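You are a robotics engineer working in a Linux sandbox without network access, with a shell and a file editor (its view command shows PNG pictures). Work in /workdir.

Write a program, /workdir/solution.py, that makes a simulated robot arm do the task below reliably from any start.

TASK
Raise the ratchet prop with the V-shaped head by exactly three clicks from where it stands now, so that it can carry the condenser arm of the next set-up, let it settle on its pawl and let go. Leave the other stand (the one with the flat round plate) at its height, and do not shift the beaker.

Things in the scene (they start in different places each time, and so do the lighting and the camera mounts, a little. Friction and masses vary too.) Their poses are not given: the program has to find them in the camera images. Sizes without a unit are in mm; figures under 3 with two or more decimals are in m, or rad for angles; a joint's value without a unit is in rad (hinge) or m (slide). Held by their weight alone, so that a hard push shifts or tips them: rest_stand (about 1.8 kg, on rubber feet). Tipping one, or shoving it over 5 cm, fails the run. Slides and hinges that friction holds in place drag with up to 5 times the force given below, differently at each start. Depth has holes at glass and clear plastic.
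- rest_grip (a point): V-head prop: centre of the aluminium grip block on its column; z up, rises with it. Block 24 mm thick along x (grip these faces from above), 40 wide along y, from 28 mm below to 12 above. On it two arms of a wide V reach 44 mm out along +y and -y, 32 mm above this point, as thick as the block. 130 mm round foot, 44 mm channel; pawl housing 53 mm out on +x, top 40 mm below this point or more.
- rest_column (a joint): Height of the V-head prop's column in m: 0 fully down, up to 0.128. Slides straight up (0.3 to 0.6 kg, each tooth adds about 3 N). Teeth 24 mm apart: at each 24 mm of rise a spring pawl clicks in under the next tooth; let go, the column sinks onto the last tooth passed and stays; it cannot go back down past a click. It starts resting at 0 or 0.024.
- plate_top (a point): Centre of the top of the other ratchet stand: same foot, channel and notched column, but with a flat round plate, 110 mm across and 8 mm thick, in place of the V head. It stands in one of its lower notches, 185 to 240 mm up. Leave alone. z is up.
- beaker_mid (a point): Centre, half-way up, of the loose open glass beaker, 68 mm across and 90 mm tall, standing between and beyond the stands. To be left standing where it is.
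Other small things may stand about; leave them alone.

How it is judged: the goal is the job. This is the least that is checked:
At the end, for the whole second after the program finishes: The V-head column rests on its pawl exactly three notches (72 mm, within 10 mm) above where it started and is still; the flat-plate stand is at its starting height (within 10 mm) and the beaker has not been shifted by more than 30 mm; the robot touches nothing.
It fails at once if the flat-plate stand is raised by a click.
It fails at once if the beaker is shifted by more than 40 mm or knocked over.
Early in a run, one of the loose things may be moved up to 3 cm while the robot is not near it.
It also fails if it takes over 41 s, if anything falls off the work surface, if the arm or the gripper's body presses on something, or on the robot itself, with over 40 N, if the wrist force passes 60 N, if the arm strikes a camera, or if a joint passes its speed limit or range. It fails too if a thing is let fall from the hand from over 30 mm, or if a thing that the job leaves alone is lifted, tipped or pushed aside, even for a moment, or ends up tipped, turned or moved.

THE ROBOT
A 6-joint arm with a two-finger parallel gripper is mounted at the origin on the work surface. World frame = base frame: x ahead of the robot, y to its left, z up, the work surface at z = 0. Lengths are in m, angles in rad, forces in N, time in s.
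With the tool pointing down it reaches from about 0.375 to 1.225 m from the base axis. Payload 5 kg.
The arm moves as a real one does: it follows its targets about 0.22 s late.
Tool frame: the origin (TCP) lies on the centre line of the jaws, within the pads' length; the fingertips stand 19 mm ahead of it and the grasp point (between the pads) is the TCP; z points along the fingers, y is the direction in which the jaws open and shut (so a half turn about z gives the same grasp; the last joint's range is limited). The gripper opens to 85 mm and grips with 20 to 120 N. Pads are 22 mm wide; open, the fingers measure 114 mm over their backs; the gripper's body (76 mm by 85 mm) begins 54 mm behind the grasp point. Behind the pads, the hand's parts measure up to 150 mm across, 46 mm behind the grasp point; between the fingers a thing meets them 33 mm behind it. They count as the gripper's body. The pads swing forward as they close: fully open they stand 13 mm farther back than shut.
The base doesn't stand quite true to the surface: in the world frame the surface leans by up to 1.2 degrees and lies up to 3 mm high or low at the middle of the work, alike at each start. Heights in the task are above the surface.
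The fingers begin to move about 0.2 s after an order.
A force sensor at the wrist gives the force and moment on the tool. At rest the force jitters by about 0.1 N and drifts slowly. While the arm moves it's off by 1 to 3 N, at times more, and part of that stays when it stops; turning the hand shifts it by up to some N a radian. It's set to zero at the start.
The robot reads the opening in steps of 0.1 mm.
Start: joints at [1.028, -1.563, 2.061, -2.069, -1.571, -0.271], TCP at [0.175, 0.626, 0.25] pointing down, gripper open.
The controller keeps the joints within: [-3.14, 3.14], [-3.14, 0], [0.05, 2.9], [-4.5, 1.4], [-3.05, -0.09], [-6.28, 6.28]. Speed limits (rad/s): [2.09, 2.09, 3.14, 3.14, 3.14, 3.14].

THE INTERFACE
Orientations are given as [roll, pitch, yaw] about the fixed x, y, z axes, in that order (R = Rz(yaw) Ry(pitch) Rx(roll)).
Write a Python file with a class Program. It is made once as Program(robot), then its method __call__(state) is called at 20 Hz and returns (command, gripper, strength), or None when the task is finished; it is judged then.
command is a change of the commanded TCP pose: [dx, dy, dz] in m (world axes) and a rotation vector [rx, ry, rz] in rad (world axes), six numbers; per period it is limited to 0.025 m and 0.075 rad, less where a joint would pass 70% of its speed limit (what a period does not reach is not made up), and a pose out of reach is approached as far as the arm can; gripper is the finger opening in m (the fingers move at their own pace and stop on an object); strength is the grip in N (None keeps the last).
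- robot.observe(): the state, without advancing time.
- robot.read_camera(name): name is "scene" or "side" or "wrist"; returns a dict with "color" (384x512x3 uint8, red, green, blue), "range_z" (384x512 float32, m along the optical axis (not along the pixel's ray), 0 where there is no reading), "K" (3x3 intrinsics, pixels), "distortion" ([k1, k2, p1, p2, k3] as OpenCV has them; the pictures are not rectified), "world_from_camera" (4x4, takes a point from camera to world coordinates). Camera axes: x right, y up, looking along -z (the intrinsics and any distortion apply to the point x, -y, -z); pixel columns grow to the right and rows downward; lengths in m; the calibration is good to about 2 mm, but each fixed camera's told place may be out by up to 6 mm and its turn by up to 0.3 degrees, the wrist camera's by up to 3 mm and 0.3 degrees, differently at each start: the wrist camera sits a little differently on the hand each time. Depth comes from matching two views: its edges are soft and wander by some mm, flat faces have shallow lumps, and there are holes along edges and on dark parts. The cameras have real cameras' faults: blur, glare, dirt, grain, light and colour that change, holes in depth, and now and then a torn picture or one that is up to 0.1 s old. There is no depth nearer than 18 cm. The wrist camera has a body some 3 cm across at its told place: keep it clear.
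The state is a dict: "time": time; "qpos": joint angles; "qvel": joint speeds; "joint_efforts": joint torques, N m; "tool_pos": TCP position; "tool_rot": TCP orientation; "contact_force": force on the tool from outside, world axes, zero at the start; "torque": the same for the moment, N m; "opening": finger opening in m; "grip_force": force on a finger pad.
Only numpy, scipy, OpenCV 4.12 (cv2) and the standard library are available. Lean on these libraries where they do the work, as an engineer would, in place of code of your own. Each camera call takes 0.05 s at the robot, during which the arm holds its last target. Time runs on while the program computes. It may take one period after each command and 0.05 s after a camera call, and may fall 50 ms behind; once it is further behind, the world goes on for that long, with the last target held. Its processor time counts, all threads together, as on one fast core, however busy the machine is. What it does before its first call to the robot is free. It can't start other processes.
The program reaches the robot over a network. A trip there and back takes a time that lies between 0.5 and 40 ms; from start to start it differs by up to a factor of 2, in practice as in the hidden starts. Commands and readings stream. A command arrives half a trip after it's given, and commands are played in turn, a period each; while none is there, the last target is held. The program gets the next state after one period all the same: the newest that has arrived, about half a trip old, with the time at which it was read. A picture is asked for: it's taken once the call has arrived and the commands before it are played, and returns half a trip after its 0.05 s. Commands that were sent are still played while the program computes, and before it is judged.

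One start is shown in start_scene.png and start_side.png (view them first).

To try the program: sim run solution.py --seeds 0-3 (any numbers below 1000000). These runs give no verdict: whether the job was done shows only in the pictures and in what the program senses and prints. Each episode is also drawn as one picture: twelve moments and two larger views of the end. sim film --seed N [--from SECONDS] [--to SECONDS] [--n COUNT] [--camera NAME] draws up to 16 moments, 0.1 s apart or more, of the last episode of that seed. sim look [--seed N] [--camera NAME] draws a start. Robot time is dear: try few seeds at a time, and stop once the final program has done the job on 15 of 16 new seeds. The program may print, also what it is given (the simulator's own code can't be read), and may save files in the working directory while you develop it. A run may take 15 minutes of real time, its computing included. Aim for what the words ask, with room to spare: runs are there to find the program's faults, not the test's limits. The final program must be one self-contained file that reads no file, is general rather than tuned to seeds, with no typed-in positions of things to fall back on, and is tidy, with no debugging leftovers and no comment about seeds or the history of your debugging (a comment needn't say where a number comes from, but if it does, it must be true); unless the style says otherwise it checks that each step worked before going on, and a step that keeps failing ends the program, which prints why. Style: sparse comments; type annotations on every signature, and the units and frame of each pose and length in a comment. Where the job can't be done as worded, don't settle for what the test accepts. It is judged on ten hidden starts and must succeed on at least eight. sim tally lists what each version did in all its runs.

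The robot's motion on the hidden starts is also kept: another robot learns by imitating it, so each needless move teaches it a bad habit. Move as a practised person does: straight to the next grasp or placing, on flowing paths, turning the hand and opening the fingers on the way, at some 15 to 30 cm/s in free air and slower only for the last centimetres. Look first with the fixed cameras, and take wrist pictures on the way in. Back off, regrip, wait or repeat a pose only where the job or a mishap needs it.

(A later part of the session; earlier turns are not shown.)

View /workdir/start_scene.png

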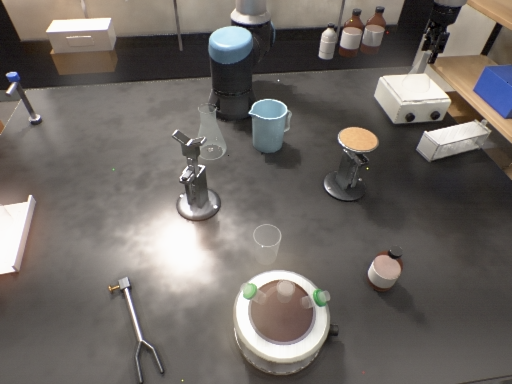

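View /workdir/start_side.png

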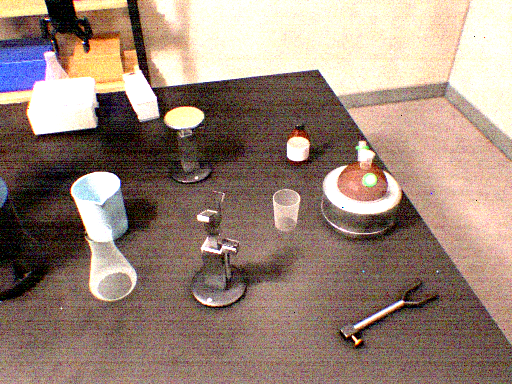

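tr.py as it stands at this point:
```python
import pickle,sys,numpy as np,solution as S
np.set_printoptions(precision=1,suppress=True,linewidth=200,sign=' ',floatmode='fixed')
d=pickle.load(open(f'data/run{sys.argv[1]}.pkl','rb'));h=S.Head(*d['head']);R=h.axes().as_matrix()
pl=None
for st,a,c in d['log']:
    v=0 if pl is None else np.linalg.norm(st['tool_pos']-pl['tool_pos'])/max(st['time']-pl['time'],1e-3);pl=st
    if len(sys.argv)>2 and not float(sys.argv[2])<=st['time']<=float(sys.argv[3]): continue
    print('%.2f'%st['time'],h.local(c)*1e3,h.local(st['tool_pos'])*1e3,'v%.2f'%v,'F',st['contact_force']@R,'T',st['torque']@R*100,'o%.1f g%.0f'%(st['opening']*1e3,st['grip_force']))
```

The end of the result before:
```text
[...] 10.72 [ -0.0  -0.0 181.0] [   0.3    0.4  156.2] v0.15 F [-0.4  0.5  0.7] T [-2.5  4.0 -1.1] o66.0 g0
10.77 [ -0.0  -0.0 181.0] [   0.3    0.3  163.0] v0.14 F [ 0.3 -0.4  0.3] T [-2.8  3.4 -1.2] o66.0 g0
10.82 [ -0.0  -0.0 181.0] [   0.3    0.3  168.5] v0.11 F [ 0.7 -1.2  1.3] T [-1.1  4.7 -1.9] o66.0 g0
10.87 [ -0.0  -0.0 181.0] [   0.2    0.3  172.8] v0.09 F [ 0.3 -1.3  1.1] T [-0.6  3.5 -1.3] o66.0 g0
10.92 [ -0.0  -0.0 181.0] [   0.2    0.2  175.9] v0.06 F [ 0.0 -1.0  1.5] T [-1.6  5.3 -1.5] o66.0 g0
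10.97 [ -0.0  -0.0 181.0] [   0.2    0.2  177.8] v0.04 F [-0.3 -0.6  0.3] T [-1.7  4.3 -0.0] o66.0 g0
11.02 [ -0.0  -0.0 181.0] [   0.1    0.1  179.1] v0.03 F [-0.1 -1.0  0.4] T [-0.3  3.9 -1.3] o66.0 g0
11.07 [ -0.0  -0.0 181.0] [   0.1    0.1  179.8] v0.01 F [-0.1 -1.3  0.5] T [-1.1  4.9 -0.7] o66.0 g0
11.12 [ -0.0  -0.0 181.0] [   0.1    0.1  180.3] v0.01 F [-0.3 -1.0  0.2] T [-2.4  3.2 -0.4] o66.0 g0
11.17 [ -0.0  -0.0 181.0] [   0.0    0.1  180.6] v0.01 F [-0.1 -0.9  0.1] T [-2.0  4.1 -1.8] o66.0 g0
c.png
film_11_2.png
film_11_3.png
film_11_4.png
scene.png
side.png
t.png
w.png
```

```bash
cd /workdir; cat > wv.py <<'E'
import pickle,sys,numpy as np,cv2,solution as S
rows=[]
for s in sys.argv[1:]:
    d=pickle.load(open(f'data/run{s}.pkl','rb'));h=S.Head(*d['head']);row=[]
    for n,t,c in [p for p in d['pics'] if p[0]=='wrist'][:4]:
        z=c['range_z']; dz=cv2.applyColorMap(np.clip((z-0.15)/.4*255,0,255).astype('u1'),cv2.COLORMAP_TURBO); dz[z==0]=0
        P=h.local(S.point_cloud(c,.012));P=P[(np.abs(P[:,:2]).max(1)<.06)&(P[:,2]>-.03)]
        if t>7:P[:,2]-=.072
        im=np.zeros((200,512,3),'u1')
        for q in P*2000:
            cv2.circle(im,(int(128+q[1]),int(100-q[0])),0,(0,255,0));cv2.circle(im,(int(384+q[1]),int(120-q[2])),0,(0,255,0))
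        cv2.rectangle(im,(40,76),(216,124),(0,0,255))
        yy,zz=np.meshgrid((np.arange(256,512)-384)/2000,(120-np.arange(200))/2000)
        im[:,256:][np.abs(S.head_distance(np.c_[0*yy.ravel(),yy.ravel(),zz.ravel()])).reshape(yy.shape)<.0003]=(0,0,255)
        row.append(np.vstack([np.hstack([c['color'][40:340,110:366,::-1],dz[40:340,110:366]]),im]))
    row+=[row[0]*0]*(4-len(row));rows.append(np.hstack(row))
cv2.imwrite('pics/w.png',np.vstack(rows))
E
python3 wv.py 2 3 4; python3 tr.py 3 5.9 11.3 | awk 'NR%2'; echo; python3 tr.py 4 6.2 11.5| awk 'NR%2'
```

View /workdir/pics/w.png

View /workdir/pics/film_11_4.png

```text
5.91 [ 0.0  0.0  0.0] [ 0.6 -0.4  0.7] v0.01 F [ 7.4  1.4  6.7] T [  29.4 -240.0    0.6] o54.2 g4
6.01 [ 0.0  0.0  0.0] [ 0.7 -0.5  0.8] v0.00 F [ 8.2  2.8  7.2] T [  68.1 -257.7    8.5] o39.2 g4
6.11 [ 0.0  0.0  0.0] [ 0.7 -0.5  0.8] v0.00 F [-3.2  1.6 12.1] T [ 30.5 -24.3  28.5] o24.2 g20
6.21 [ 0.0  0.0  0.0] [ 0.1 -0.2  0.2] v0.00 F [-0.1 -1.0  2.4] T [-24.2  70.5   3.8] o23.4 g60
6.31 [ 0.0  0.0  0.0] [ 0.1 -0.2  0.2] v0.00 F [ 0.0 -0.5  2.9] T [-20.1  71.5   4.9] o23.4 g60
6.41 [ 0.0  0.0  0.0] [ 0.1 -0.2  0.2] v0.00 F [ 0.3 -0.4  2.8] T [-19.4  69.4   4.9] o23.4 g60
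6.51 [ 0.0  0.0  0.0] [ 0.1 -0.2  0.2] v0.00 F [ 0.2 -0.5  3.1] T [-20.5  70.0   5.2] o23.4 g60
6.61 [ 0.0  0.0  0.0] [ 0.0 -0.2  0.2] v0.00 F [-0.0 -0.5  2.7] T [-20.6  69.4   5.2] o23.4 g60
6.71 [ 0.0  0.0  0.0] [ 0.1 -0.2  0.2] v0.00 F [ 0.1 -0.6  2.7] T [-19.9  69.8   6.4] o23.4 g60
6.81 [ 0.0  0.0  0.0] [ 0.1 -0.2  0.2] v0.00 F [ 0.2 -0.2  3.1] T [-18.9  69.1   5.0] o23.4 g60
6.91 [-0.0  0.0  0.2] [ 0.0 -0.2  0.2] v0.00 F [ 0.1 -0.6  3.0] T [-19.1  70.7   4.0] o23.4 g60
7.01 [-0.0  0.0  1.7] [ 0.0 -0.2  0.2] v0.00 F [ 0.1 -0.5  2.6] T [-20.6  68.5   3.9] o23.4 g60
7.11 [-0.0  0.0  4.8] [-0.0 -0.2  0.3] v0.00 F [ 0.2 -1.6 -1.9] T [-57.1  56.7   5.5] o23.4 g60
7.21 [-0.0  0.0  9.2] [-0.2  0.1  0.9] v0.01 F [ 0.3 -2.8 -7.2] T [-107.6   21.7    9.5] o23.4 g60
7.31 [-0.0  0.0 14.8] [-0.2  0.1  3.0] v0.02 F [-0.0 -3.6 -7.6] T [-112.2   20.1   11.2] o23.4 g60
7.41 [-0.0  0.0 21.4] [-0.2  0.1  6.4] v0.04 F [ 0.2 -3.1 -7.8] T [-116.1   23.7    9.1] o23.4 g60
7.51 [-0.0  0.0 28.7] [-0.3  0.1 10.9] v0.05 F [ 0.7 -3.1 -9.9] T [-109.3   20.7   10.7] o23.4 g60
7.61 [-0.0  0.0 36.5] [-0.3  0.3 16.6] v0.06 F [-0.2 -2.5 -8.8] T [-105.2   17.7   12.0] o23.4 g60
7.71 [-0.0  0.0 44.5] [-0.2  0.2 23.3] v0.07 F [-0.1 -2.4 -6.2] T [-84.3  33.9  10.9] o23.4 g60
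7.81 [-0.0  0.0 52.3] [-0.2  0.1 30.7] v0.07 F [-1.1 -3.7 -6.8] T [-81.8  39.0  11.2] o23.4 g60
7.91 [-0.0  0.0 59.6] [-0.3  0.2 38.2] v0.08 F [-1.1 -2.4 -9.5] T [-98.1  29.1  11.7] o23.4 g60
8.01 [-0.0  0.0 66.2] [-0.2  0.1 46.0] v0.08 F [-0.6 -2.5 -6.7] T [-89.5  49.1  10.8] o23.4 g60
8.11 [-0.0  0.0 71.8] [-0.2  0.1 53.6] v0.07 F [-0.1 -2.5 -6.3] T [-81.6  49.2  10.9] o23.4 g60
8.21 [-0.0  0.0 76.2] [-0.2  0.1 60.5] v0.07 F [ -1.6  -2.6 -10.1] T [-90.4  40.7   9.5] o23.4 g60
8.31 [-0.0  0.0 79.3] [-0.2  0.2 66.6] v0.06 F [-0.8 -2.2 -7.0] T [-94.4  47.8   9.7] o23.4 g60
8.41 [-0.0  0.0 80.8] [-0.2  0.1 71.9] v0.05 F [-0.5 -2.9 -4.5] T [-80.0  52.6   9.8] o23.4 g60
8.51 [-0.0  0.0 81.0] [-0.2  0.1 75.9] v0.04 F [-0.1 -2.5 -6.6] T [-84.2  52.4  11.6] o23.4 g60
8.61 [-0.0  0.0 81.0] [-0.2  0.1 78.5] v0.02 F [-0.3 -2.2 -6.9] T [-84.4  52.0  12.0] o23.4 g60
8.71 [-0.0  0.0 81.0] [-0.2  0.1 79.7] v0.01 F [-0.2 -2.2 -7.0] T [-85.0  48.7  10.7] o23.4 g60
8.81 [-0.0  0.0 81.0] [-0.2  0.1 80.2] v0.00 F [-0.4 -2.5 -6.9] T [-89.7  42.5  10.7] o23.4 g60
8.91 [-0.0  0.0 81.0] [-0.2  0.1 80.5] v0.00 F [-0.4 -2.3 -7.0] T [-92.7  38.7   9.4] o23.4 g60
9.01 [-0.0  0.0 80.7] [-0.2  0.1 80.6] v0.00 F [-0.3 -2.2 -7.0] T [-92.9  38.4  10.8] o23.4 g60
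9.11 [-0.0  0.0 80.2] [-0.2  0.1 80.5] v0.00 F [-0.3 -2.0 -6.6] T [-93.9  39.4  10.1] o23.4 g60
9.21 [-0.0  0.0 79.4] [-0.2  0.0 80.5] v0.00 F [-0.4 -2.2 -3.9] T [-84.7  54.1  10.3] o23.4 g60
9.31 [-0.0  0.0 78.5] [-0.1  0.0 80.2] v0.00 F [-0.8 -2.0 -3.9] T [-76.4  58.8   9.2] o23.4 g60
9.41 [-0.0  0.0 77.4] [-0.2  0.0 79.6] v0.01 F [-0.6 -1.7 -4.0] T [-76.1  58.5   8.7] o23.4 g60
9.51 [-0.0  0.0 76.3] [-0.2  0.0 78.8] v0.01 F [-0.2 -2.1 -3.7] T [-76.7  58.3  10.8] o23.4 g60
9.61 [-0.0  0.0 75.1] [-0.2  0.0 77.9] v0.01 F [-0.6 -2.0 -3.7] T [-76.3  58.0  10.1] o23.4 g60
9.71 [-0.0  0.0 74.0] [-0.1  0.0 76.8] v0.01 F [-0.6 -2.1 -3.8] T [-74.7  56.1   8.2] o23.4 g60
9.81 [-0.0  0.0 73.0] [-0.1  0.0 75.7] v0.01 F [-0.4 -2.0 -3.8] T [-73.7  55.3  10.1] o23.4 g60
9.91 [-0.0  0.0 72.2] [-0.2  0.0 74.6] v0.01 F [-0.2 -2.0 -3.3] T [-73.6  52.8  10.2] o23.4 g60
10.01 [-0.0  0.0 71.5] [-0.2  0.0 73.6] v0.01 F [-0.3 -2.0 -4.0] T [-73.0  52.5   9.5] o23.4 g60
10.11 [-0.0  0.0 71.1] [-0.1  0.0 72.6] v0.01 F [-0.2 -1.5 -4.2] T [-72.6  49.4   8.8] o23.4 g60
10.21 [-0.0  0.0 71.0] [-0.1 -0.1 72.0] v0.00 F [ 0.1 -1.2  1.4] T [-47.1  58.0   8.9] o23.4 g61
10.31 [-0.0  0.0 71.0] [ 0.1 -0.2 71.8] v0.00 F [-0.5  0.3  6.2] T [ 12.7  87.9  10.7] o23.4 g61
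10.41 [-0.0  0.0 71.0] [ 0.1 -0.3 71.8] v0.00 F [-1.0  1.9  9.0] T [  56.8  114.8    9.5] o23.4 g61
10.51 [-0.0  0.0 71.0] [ 0.2 -0.4 71.7] v0.00 F [-1.4  2.6 10.3] T [  77.0  128.5    9.9] o23.4 g62
10.61 [-0.0  0.0 71.0] [ 0.2 -0.4 71.7] v0.00 F [-1.4  2.8 10.8] T [  85.1  134.1    7.5] o23.4 g62
10.71 [-0.0  0.0 71.0] [ 0.2 -0.4 71.7] v0.00 F [-1.7  3.0 11.2] T [  86.1  135.8   10.4] o23.4 g62
10.81 [-0.0  0.0 71.0] [ 0.2 -0.4 71.7] v0.00 F [-1.8  3.0 11.1] T [  85.8  137.7    8.7] o23.4 g62
10.91 [-0.0  0.0 71.0] [ 0.2 -0.4 71.7] v0.00 F [-1.5  2.9 11.0] T [  88.2  137.1   10.0] o23.4 g62
11.01 [-0.0  0.0 71.0] [ 0.2 -0.2 71.4] v0.01 F [-0.2  0.6 -0.3] T [ 4.2  2.6  1.8] o28.1 g0
11.11 [-0.0  0.0 71.0] [ 0.0 -0.0 71.0] v0.00 F [-0.6  0.3 -0.0] T [ 3.5  3.8  0.1] o42.8 g0
11.21 [-0.0  0.0 74.3] [ 0.0 -0.0 71.0] v0.00 F [-0.4  0.3 -0.2] T [ 2.3  3.1  0.6] o57.7 g0

6.21 [ 0.0  0.0  0.0] [ 0.0  0.0  0.1] v0.00 F [ 1.4 -3.2 -0.2] T [-7.7 -2.1 -1.1] o46.7 g0
6.31 [ 0.0  0.0  0.0] [ 0.3 -0.2  0.3] v0.01 F [ 8.1 -2.7  5.9] T [   8.9 -207.9    1.1] o31.6 g3
6.41 [ 0.0  0.0  0.0] [ 0.5 -0.2  0.3] v0.01 F [ 6.0 -4.2 -3.6] T [ -17.4 -140.0    6.7] o23.3 g58
6.51 [ 0.0  0.0  0.0] [ 0.2 -0.0  0.1] v0.00 F [ 4.8 -3.6 -0.1] T [-17.9 -87.2   8.1] o23.3 g58
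6.61 [ 0.0  0.0  0.0] [ 0.2 -0.0  0.1] v0.00 F [ 4.7 -3.4  0.4] T [-16.3 -87.8   8.9] o23.3 g58
6.71 [ 0.0  0.0  0.0] [ 0.2 -0.0  0.0] v0.00 F [ 4.5 -3.4  0.3] T [-16.7 -88.5   8.7] o23.3 g58
6.81 [ 0.0  0.0  0.0] [ 0.2 -0.0  0.1] v0.00 F [ 4.6 -3.4  0.1] T [-16.3 -88.1   7.4] o23.3 g58
6.91 [ 0.0  0.0  0.0] [ 0.2 -0.0  0.0] v0.00 F [ 4.7 -3.2  0.0] T [-16.6 -89.2   9.3] o23.3 g58
7.01 [ 0.0  0.0  0.0] [ 0.2 -0.0  0.1] v0.00 F [ 4.9 -3.5  0.1] T [-16.0 -88.9   7.3] o23.3 g58
7.11 [ 0.0  0.0  0.0] [ 0.2 -0.0  0.1] v0.00 F [ 4.5 -3.4  0.1] T [-16.5 -87.1   8.4] o23.3 g58
7.21 [-0.0  0.0  0.8] [ 0.2 -0.0  0.0] v0.00 F [ 4.6 -3.5  0.2] T [-15.7 -89.4   8.0] o23.3 g58
7.31 [-0.0  0.0  3.1] [ 0.2 -0.0  0.1] v0.00 F [ 4.6 -3.9 -0.8] T [-22.9 -83.5   8.6] o23.3 g58
7.41 [-0.0  0.0  6.8] [ 0.1  0.2  0.3] v0.00 F [ 3.8 -4.5 -5.5] T [-50.3 -66.8   8.9] o23.3 g58
7.51 [-0.0  0.0 11.9] [ 0.1  0.3  1.7] v0.02 F [ 3.7 -4.8 -5.4] T [-59.1 -62.9   9.2] o23.3 g58
7.61 [-0.0  0.0 18.0] [ 0.1  0.3  4.4] v0.03 F [ 3.6 -4.6 -5.1] T [-58.5 -52.8   7.2] o23.3 g58
7.71 [-0.0  0.0 25.0] [ 0.1  0.3  8.5] v0.04 F [ 3.8 -5.3 -5.0] T [-57.5 -44.6   8.0] o23.3 g58
7.81 [-0.0  0.0 32.6] [  0.1   0.4  13.6] v0.05 F [ 2.9 -5.8 -9.0] T [-71.6 -22.1   8.4] o23.3 g58
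7.91 [-0.0  0.0 40.5] [  0.1   0.3  19.9] v0.07 F [ 3.7 -4.1 -6.3] T [-60.6 -19.1   8.2] o23.3 g59
8.01 [-0.0  0.0 48.4] [  0.0   0.2  27.0] v0.07 F [ 3.0 -3.7 -5.6] T [-45.7 -10.9   6.9] o23.3 g59
8.11 [-0.0  0.0 56.0] [  0.0   0.2  34.5] v0.08 F [ 1.6 -4.4 -8.5] T [-53.2   7.1   6.8] o23.3 g59
8.21 [-0.0  0.0 63.0] [  0.0   0.3  42.1] v0.08 F [ 2.2 -5.6 -6.7] T [-53.5  10.6   6.6] o23.3 g59
8.31 [-0.0  0.0 69.1] [-0.0  0.2 49.9] v0.08 F [ 2.4 -4.4 -5.2] T [-38.6  27.6   5.1] o23.3 g59
8.41 [-0.0  0.0 74.2] [  0.0   0.2  57.2] v0.07 F [ 0.2 -3.2 -7.3] T [-42.0  35.9   3.3] o23.3 g59
8.51 [-0.0  0.0 77.9] [-0.0  0.3 63.6] v0.06 F [ 0.5 -3.1 -8.3] T [-50.9  37.9   4.3] o23.2 g59
8.61 [-0.0  0.0 80.2] [-0.0  0.2 69.4] v0.06 F [ 0.9 -4.3 -5.7] T [-37.1  40.3   1.3] o23.3 g59
8.71 [-0.0  0.0 81.0] [-0.0  0.1 74.2] v0.04 F [ 1.8 -3.7 -5.2] T [-31.2  43.8   3.7] o23.2 g59
8.81 [-0.0  0.0 81.0] [-0.0  0.2 77.4] v0.03 F [ 1.4 -3.9 -5.0] T [-32.6  45.8   3.3] o23.2 g59
8.91 [-0.0  0.0 81.0] [-0.1  0.2 79.3] v0.02 F [ 1.9 -3.8 -5.0] T [-33.7  47.2   2.8] o23.2 g59
9.01 [-0.0  0.0 81.0] [-0.0  0.2 80.1] v0.01 F [ 1.1 -4.1 -5.3] T [-34.3  46.6   2.4] o23.2 g59
9.11 [-0.0  0.0 81.0] [-0.1  0.2 80.4] v0.00 F [ 1.4 -4.2 -5.1] T [-39.7  47.1   2.1] o23.2 g59
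9.21 [-0.0  0.0 80.9] [-0.1  0.2 80.5] v0.00 F [ 1.4 -4.1 -5.4] T [-42.9  46.8   3.7] o23.2 g59
9.31 [-0.0  0.0 80.5] [-0.0  0.3 80.5] v0.00 F [ 1.2 -4.2 -5.7] T [-44.1  47.3   4.9] o23.2 g59
9.41 [-0.0  0.0 79.8] [-0.0  0.2 80.5] v0.00 F [ 1.7 -3.9 -4.4] T [-38.0  42.9   2.2] o23.2 g59
9.51 [-0.0  0.0 79.0] [-0.0  0.1 80.4] v0.00 F [ 1.6 -3.8 -2.4] T [-27.4  39.6   1.2] o23.3 g59
9.61 [-0.0  0.0 78.0] [-0.0  0.1 80.0] v0.01 F [ 1.6 -3.9 -2.7] T [-24.0  39.0   2.3] o23.3 g59
9.71 [-0.0  0.0 76.9] [-0.0  0.1 79.3] v0.01 F [ 1.8 -3.9 -2.0] T [-23.2  37.6   2.6] o23.3 g59
9.81 [-0.0  0.0 75.7] [-0.0  0.1 78.4] v0.01 F [ 1.9 -4.2 -2.5] T [-23.4  34.8   1.8] o23.3 g59
9.91 [-0.0  0.0 74.6] [-0.0  0.1 77.4] v0.01 F [ 1.5 -3.6 -2.3] T [-24.2  32.7   2.9] o23.3 g59
10.01 [-0.0  0.0 73.5] [-0.0  0.1 76.3] v0.01 F [ 1.9 -3.8 -2.1] T [-22.4  28.5   1.8] o23.3 g59
10.11 [-0.0  0.0 72.6] [-0.0  0.1 75.2] v0.01 F [ 2.0 -3.5 -2.8] T [-23.0  27.2   3.5] o23.3 g59
10.21 [-0.0  0.0 71.8] [  0.0   0.1  74.1] v0.01 F [ 2.6 -3.6 -2.3] T [-24.2  22.7   2.3] o23.3 g59
10.31 [-0.0  0.0 71.3] [-0.0  0.1 73.1] v0.01 F [ 2.1 -3.8 -2.5] T [-26.0  21.1   2.3] o23.3 g59
10.41 [-0.0  0.0 71.0] [  0.0   0.1  72.3] v0.01 F [ 1.9 -3.2 -2.8] T [-24.9  21.2   3.0] o23.3 g59
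10.51 [-0.0  0.0 71.0] [ 0.0 -0.0 71.8] v0.00 F [ 2.4 -2.8  2.2] T [-4.2  8.6  3.0] o23.3 g59
10.61 [-0.0  0.0 71.0] [ 0.1 -0.2 71.7] v0.00 F [ 3.2 -2.3  5.2] T [ 17.4   2.3   2.9] o23.3 g60
10.71 [-0.0  0.0 71.0] [ 0.1 -0.3 71.6] v0.00 F [ 3.2 -2.1  6.3] T [ 30.2   0.0   1.2] o23.3 g60
10.81 [-0.0  0.0 71.0] [ 0.1 -0.3 71.6] v0.00 F [ 3.0 -2.0  6.5] T [36.0 -0.5  3.3] o23.3 g60
10.91 [-0.0  0.0 71.0] [ 0.1 -0.3 71.6] v0.00 F [ 3.2 -1.9  6.9] T [36.8 -0.4  2.0] o23.3 g60
11.01 [-0.0  0.0 71.0] [ 0.1 -0.3 71.6] v0.00 F [ 3.2 -1.7  6.9] T [37.5 -2.3  1.5] o23.3 g60
11.11 [-0.0  0.0 71.0] [ 0.1 -0.3 71.6] v0.00 F [ 3.2 -1.9  6.8] T [37.6 -0.1  2.2] o23.3 g60
11.21 [-0.0  0.0 71.0] [ 0.1 -0.3 71.6] v0.00 F [ 3.3 -1.8  6.8] T [36.2 -1.0  1.8] o23.3 g60
11.31 [-0.0  0.0 71.0] [  0.1   0.0  71.0] v0.01 F [ 1.2 -3.2 -0.2] T [-6.5 -2.9 -2.2] o35.3 g0
11.41 [-0.0  0.0 71.8] [ 0.0 -0.0 71.0] v0.00 F [ 1.1 -2.9  0.2] T [-6.4 -1.7 -0.7] o50.1 g0
```

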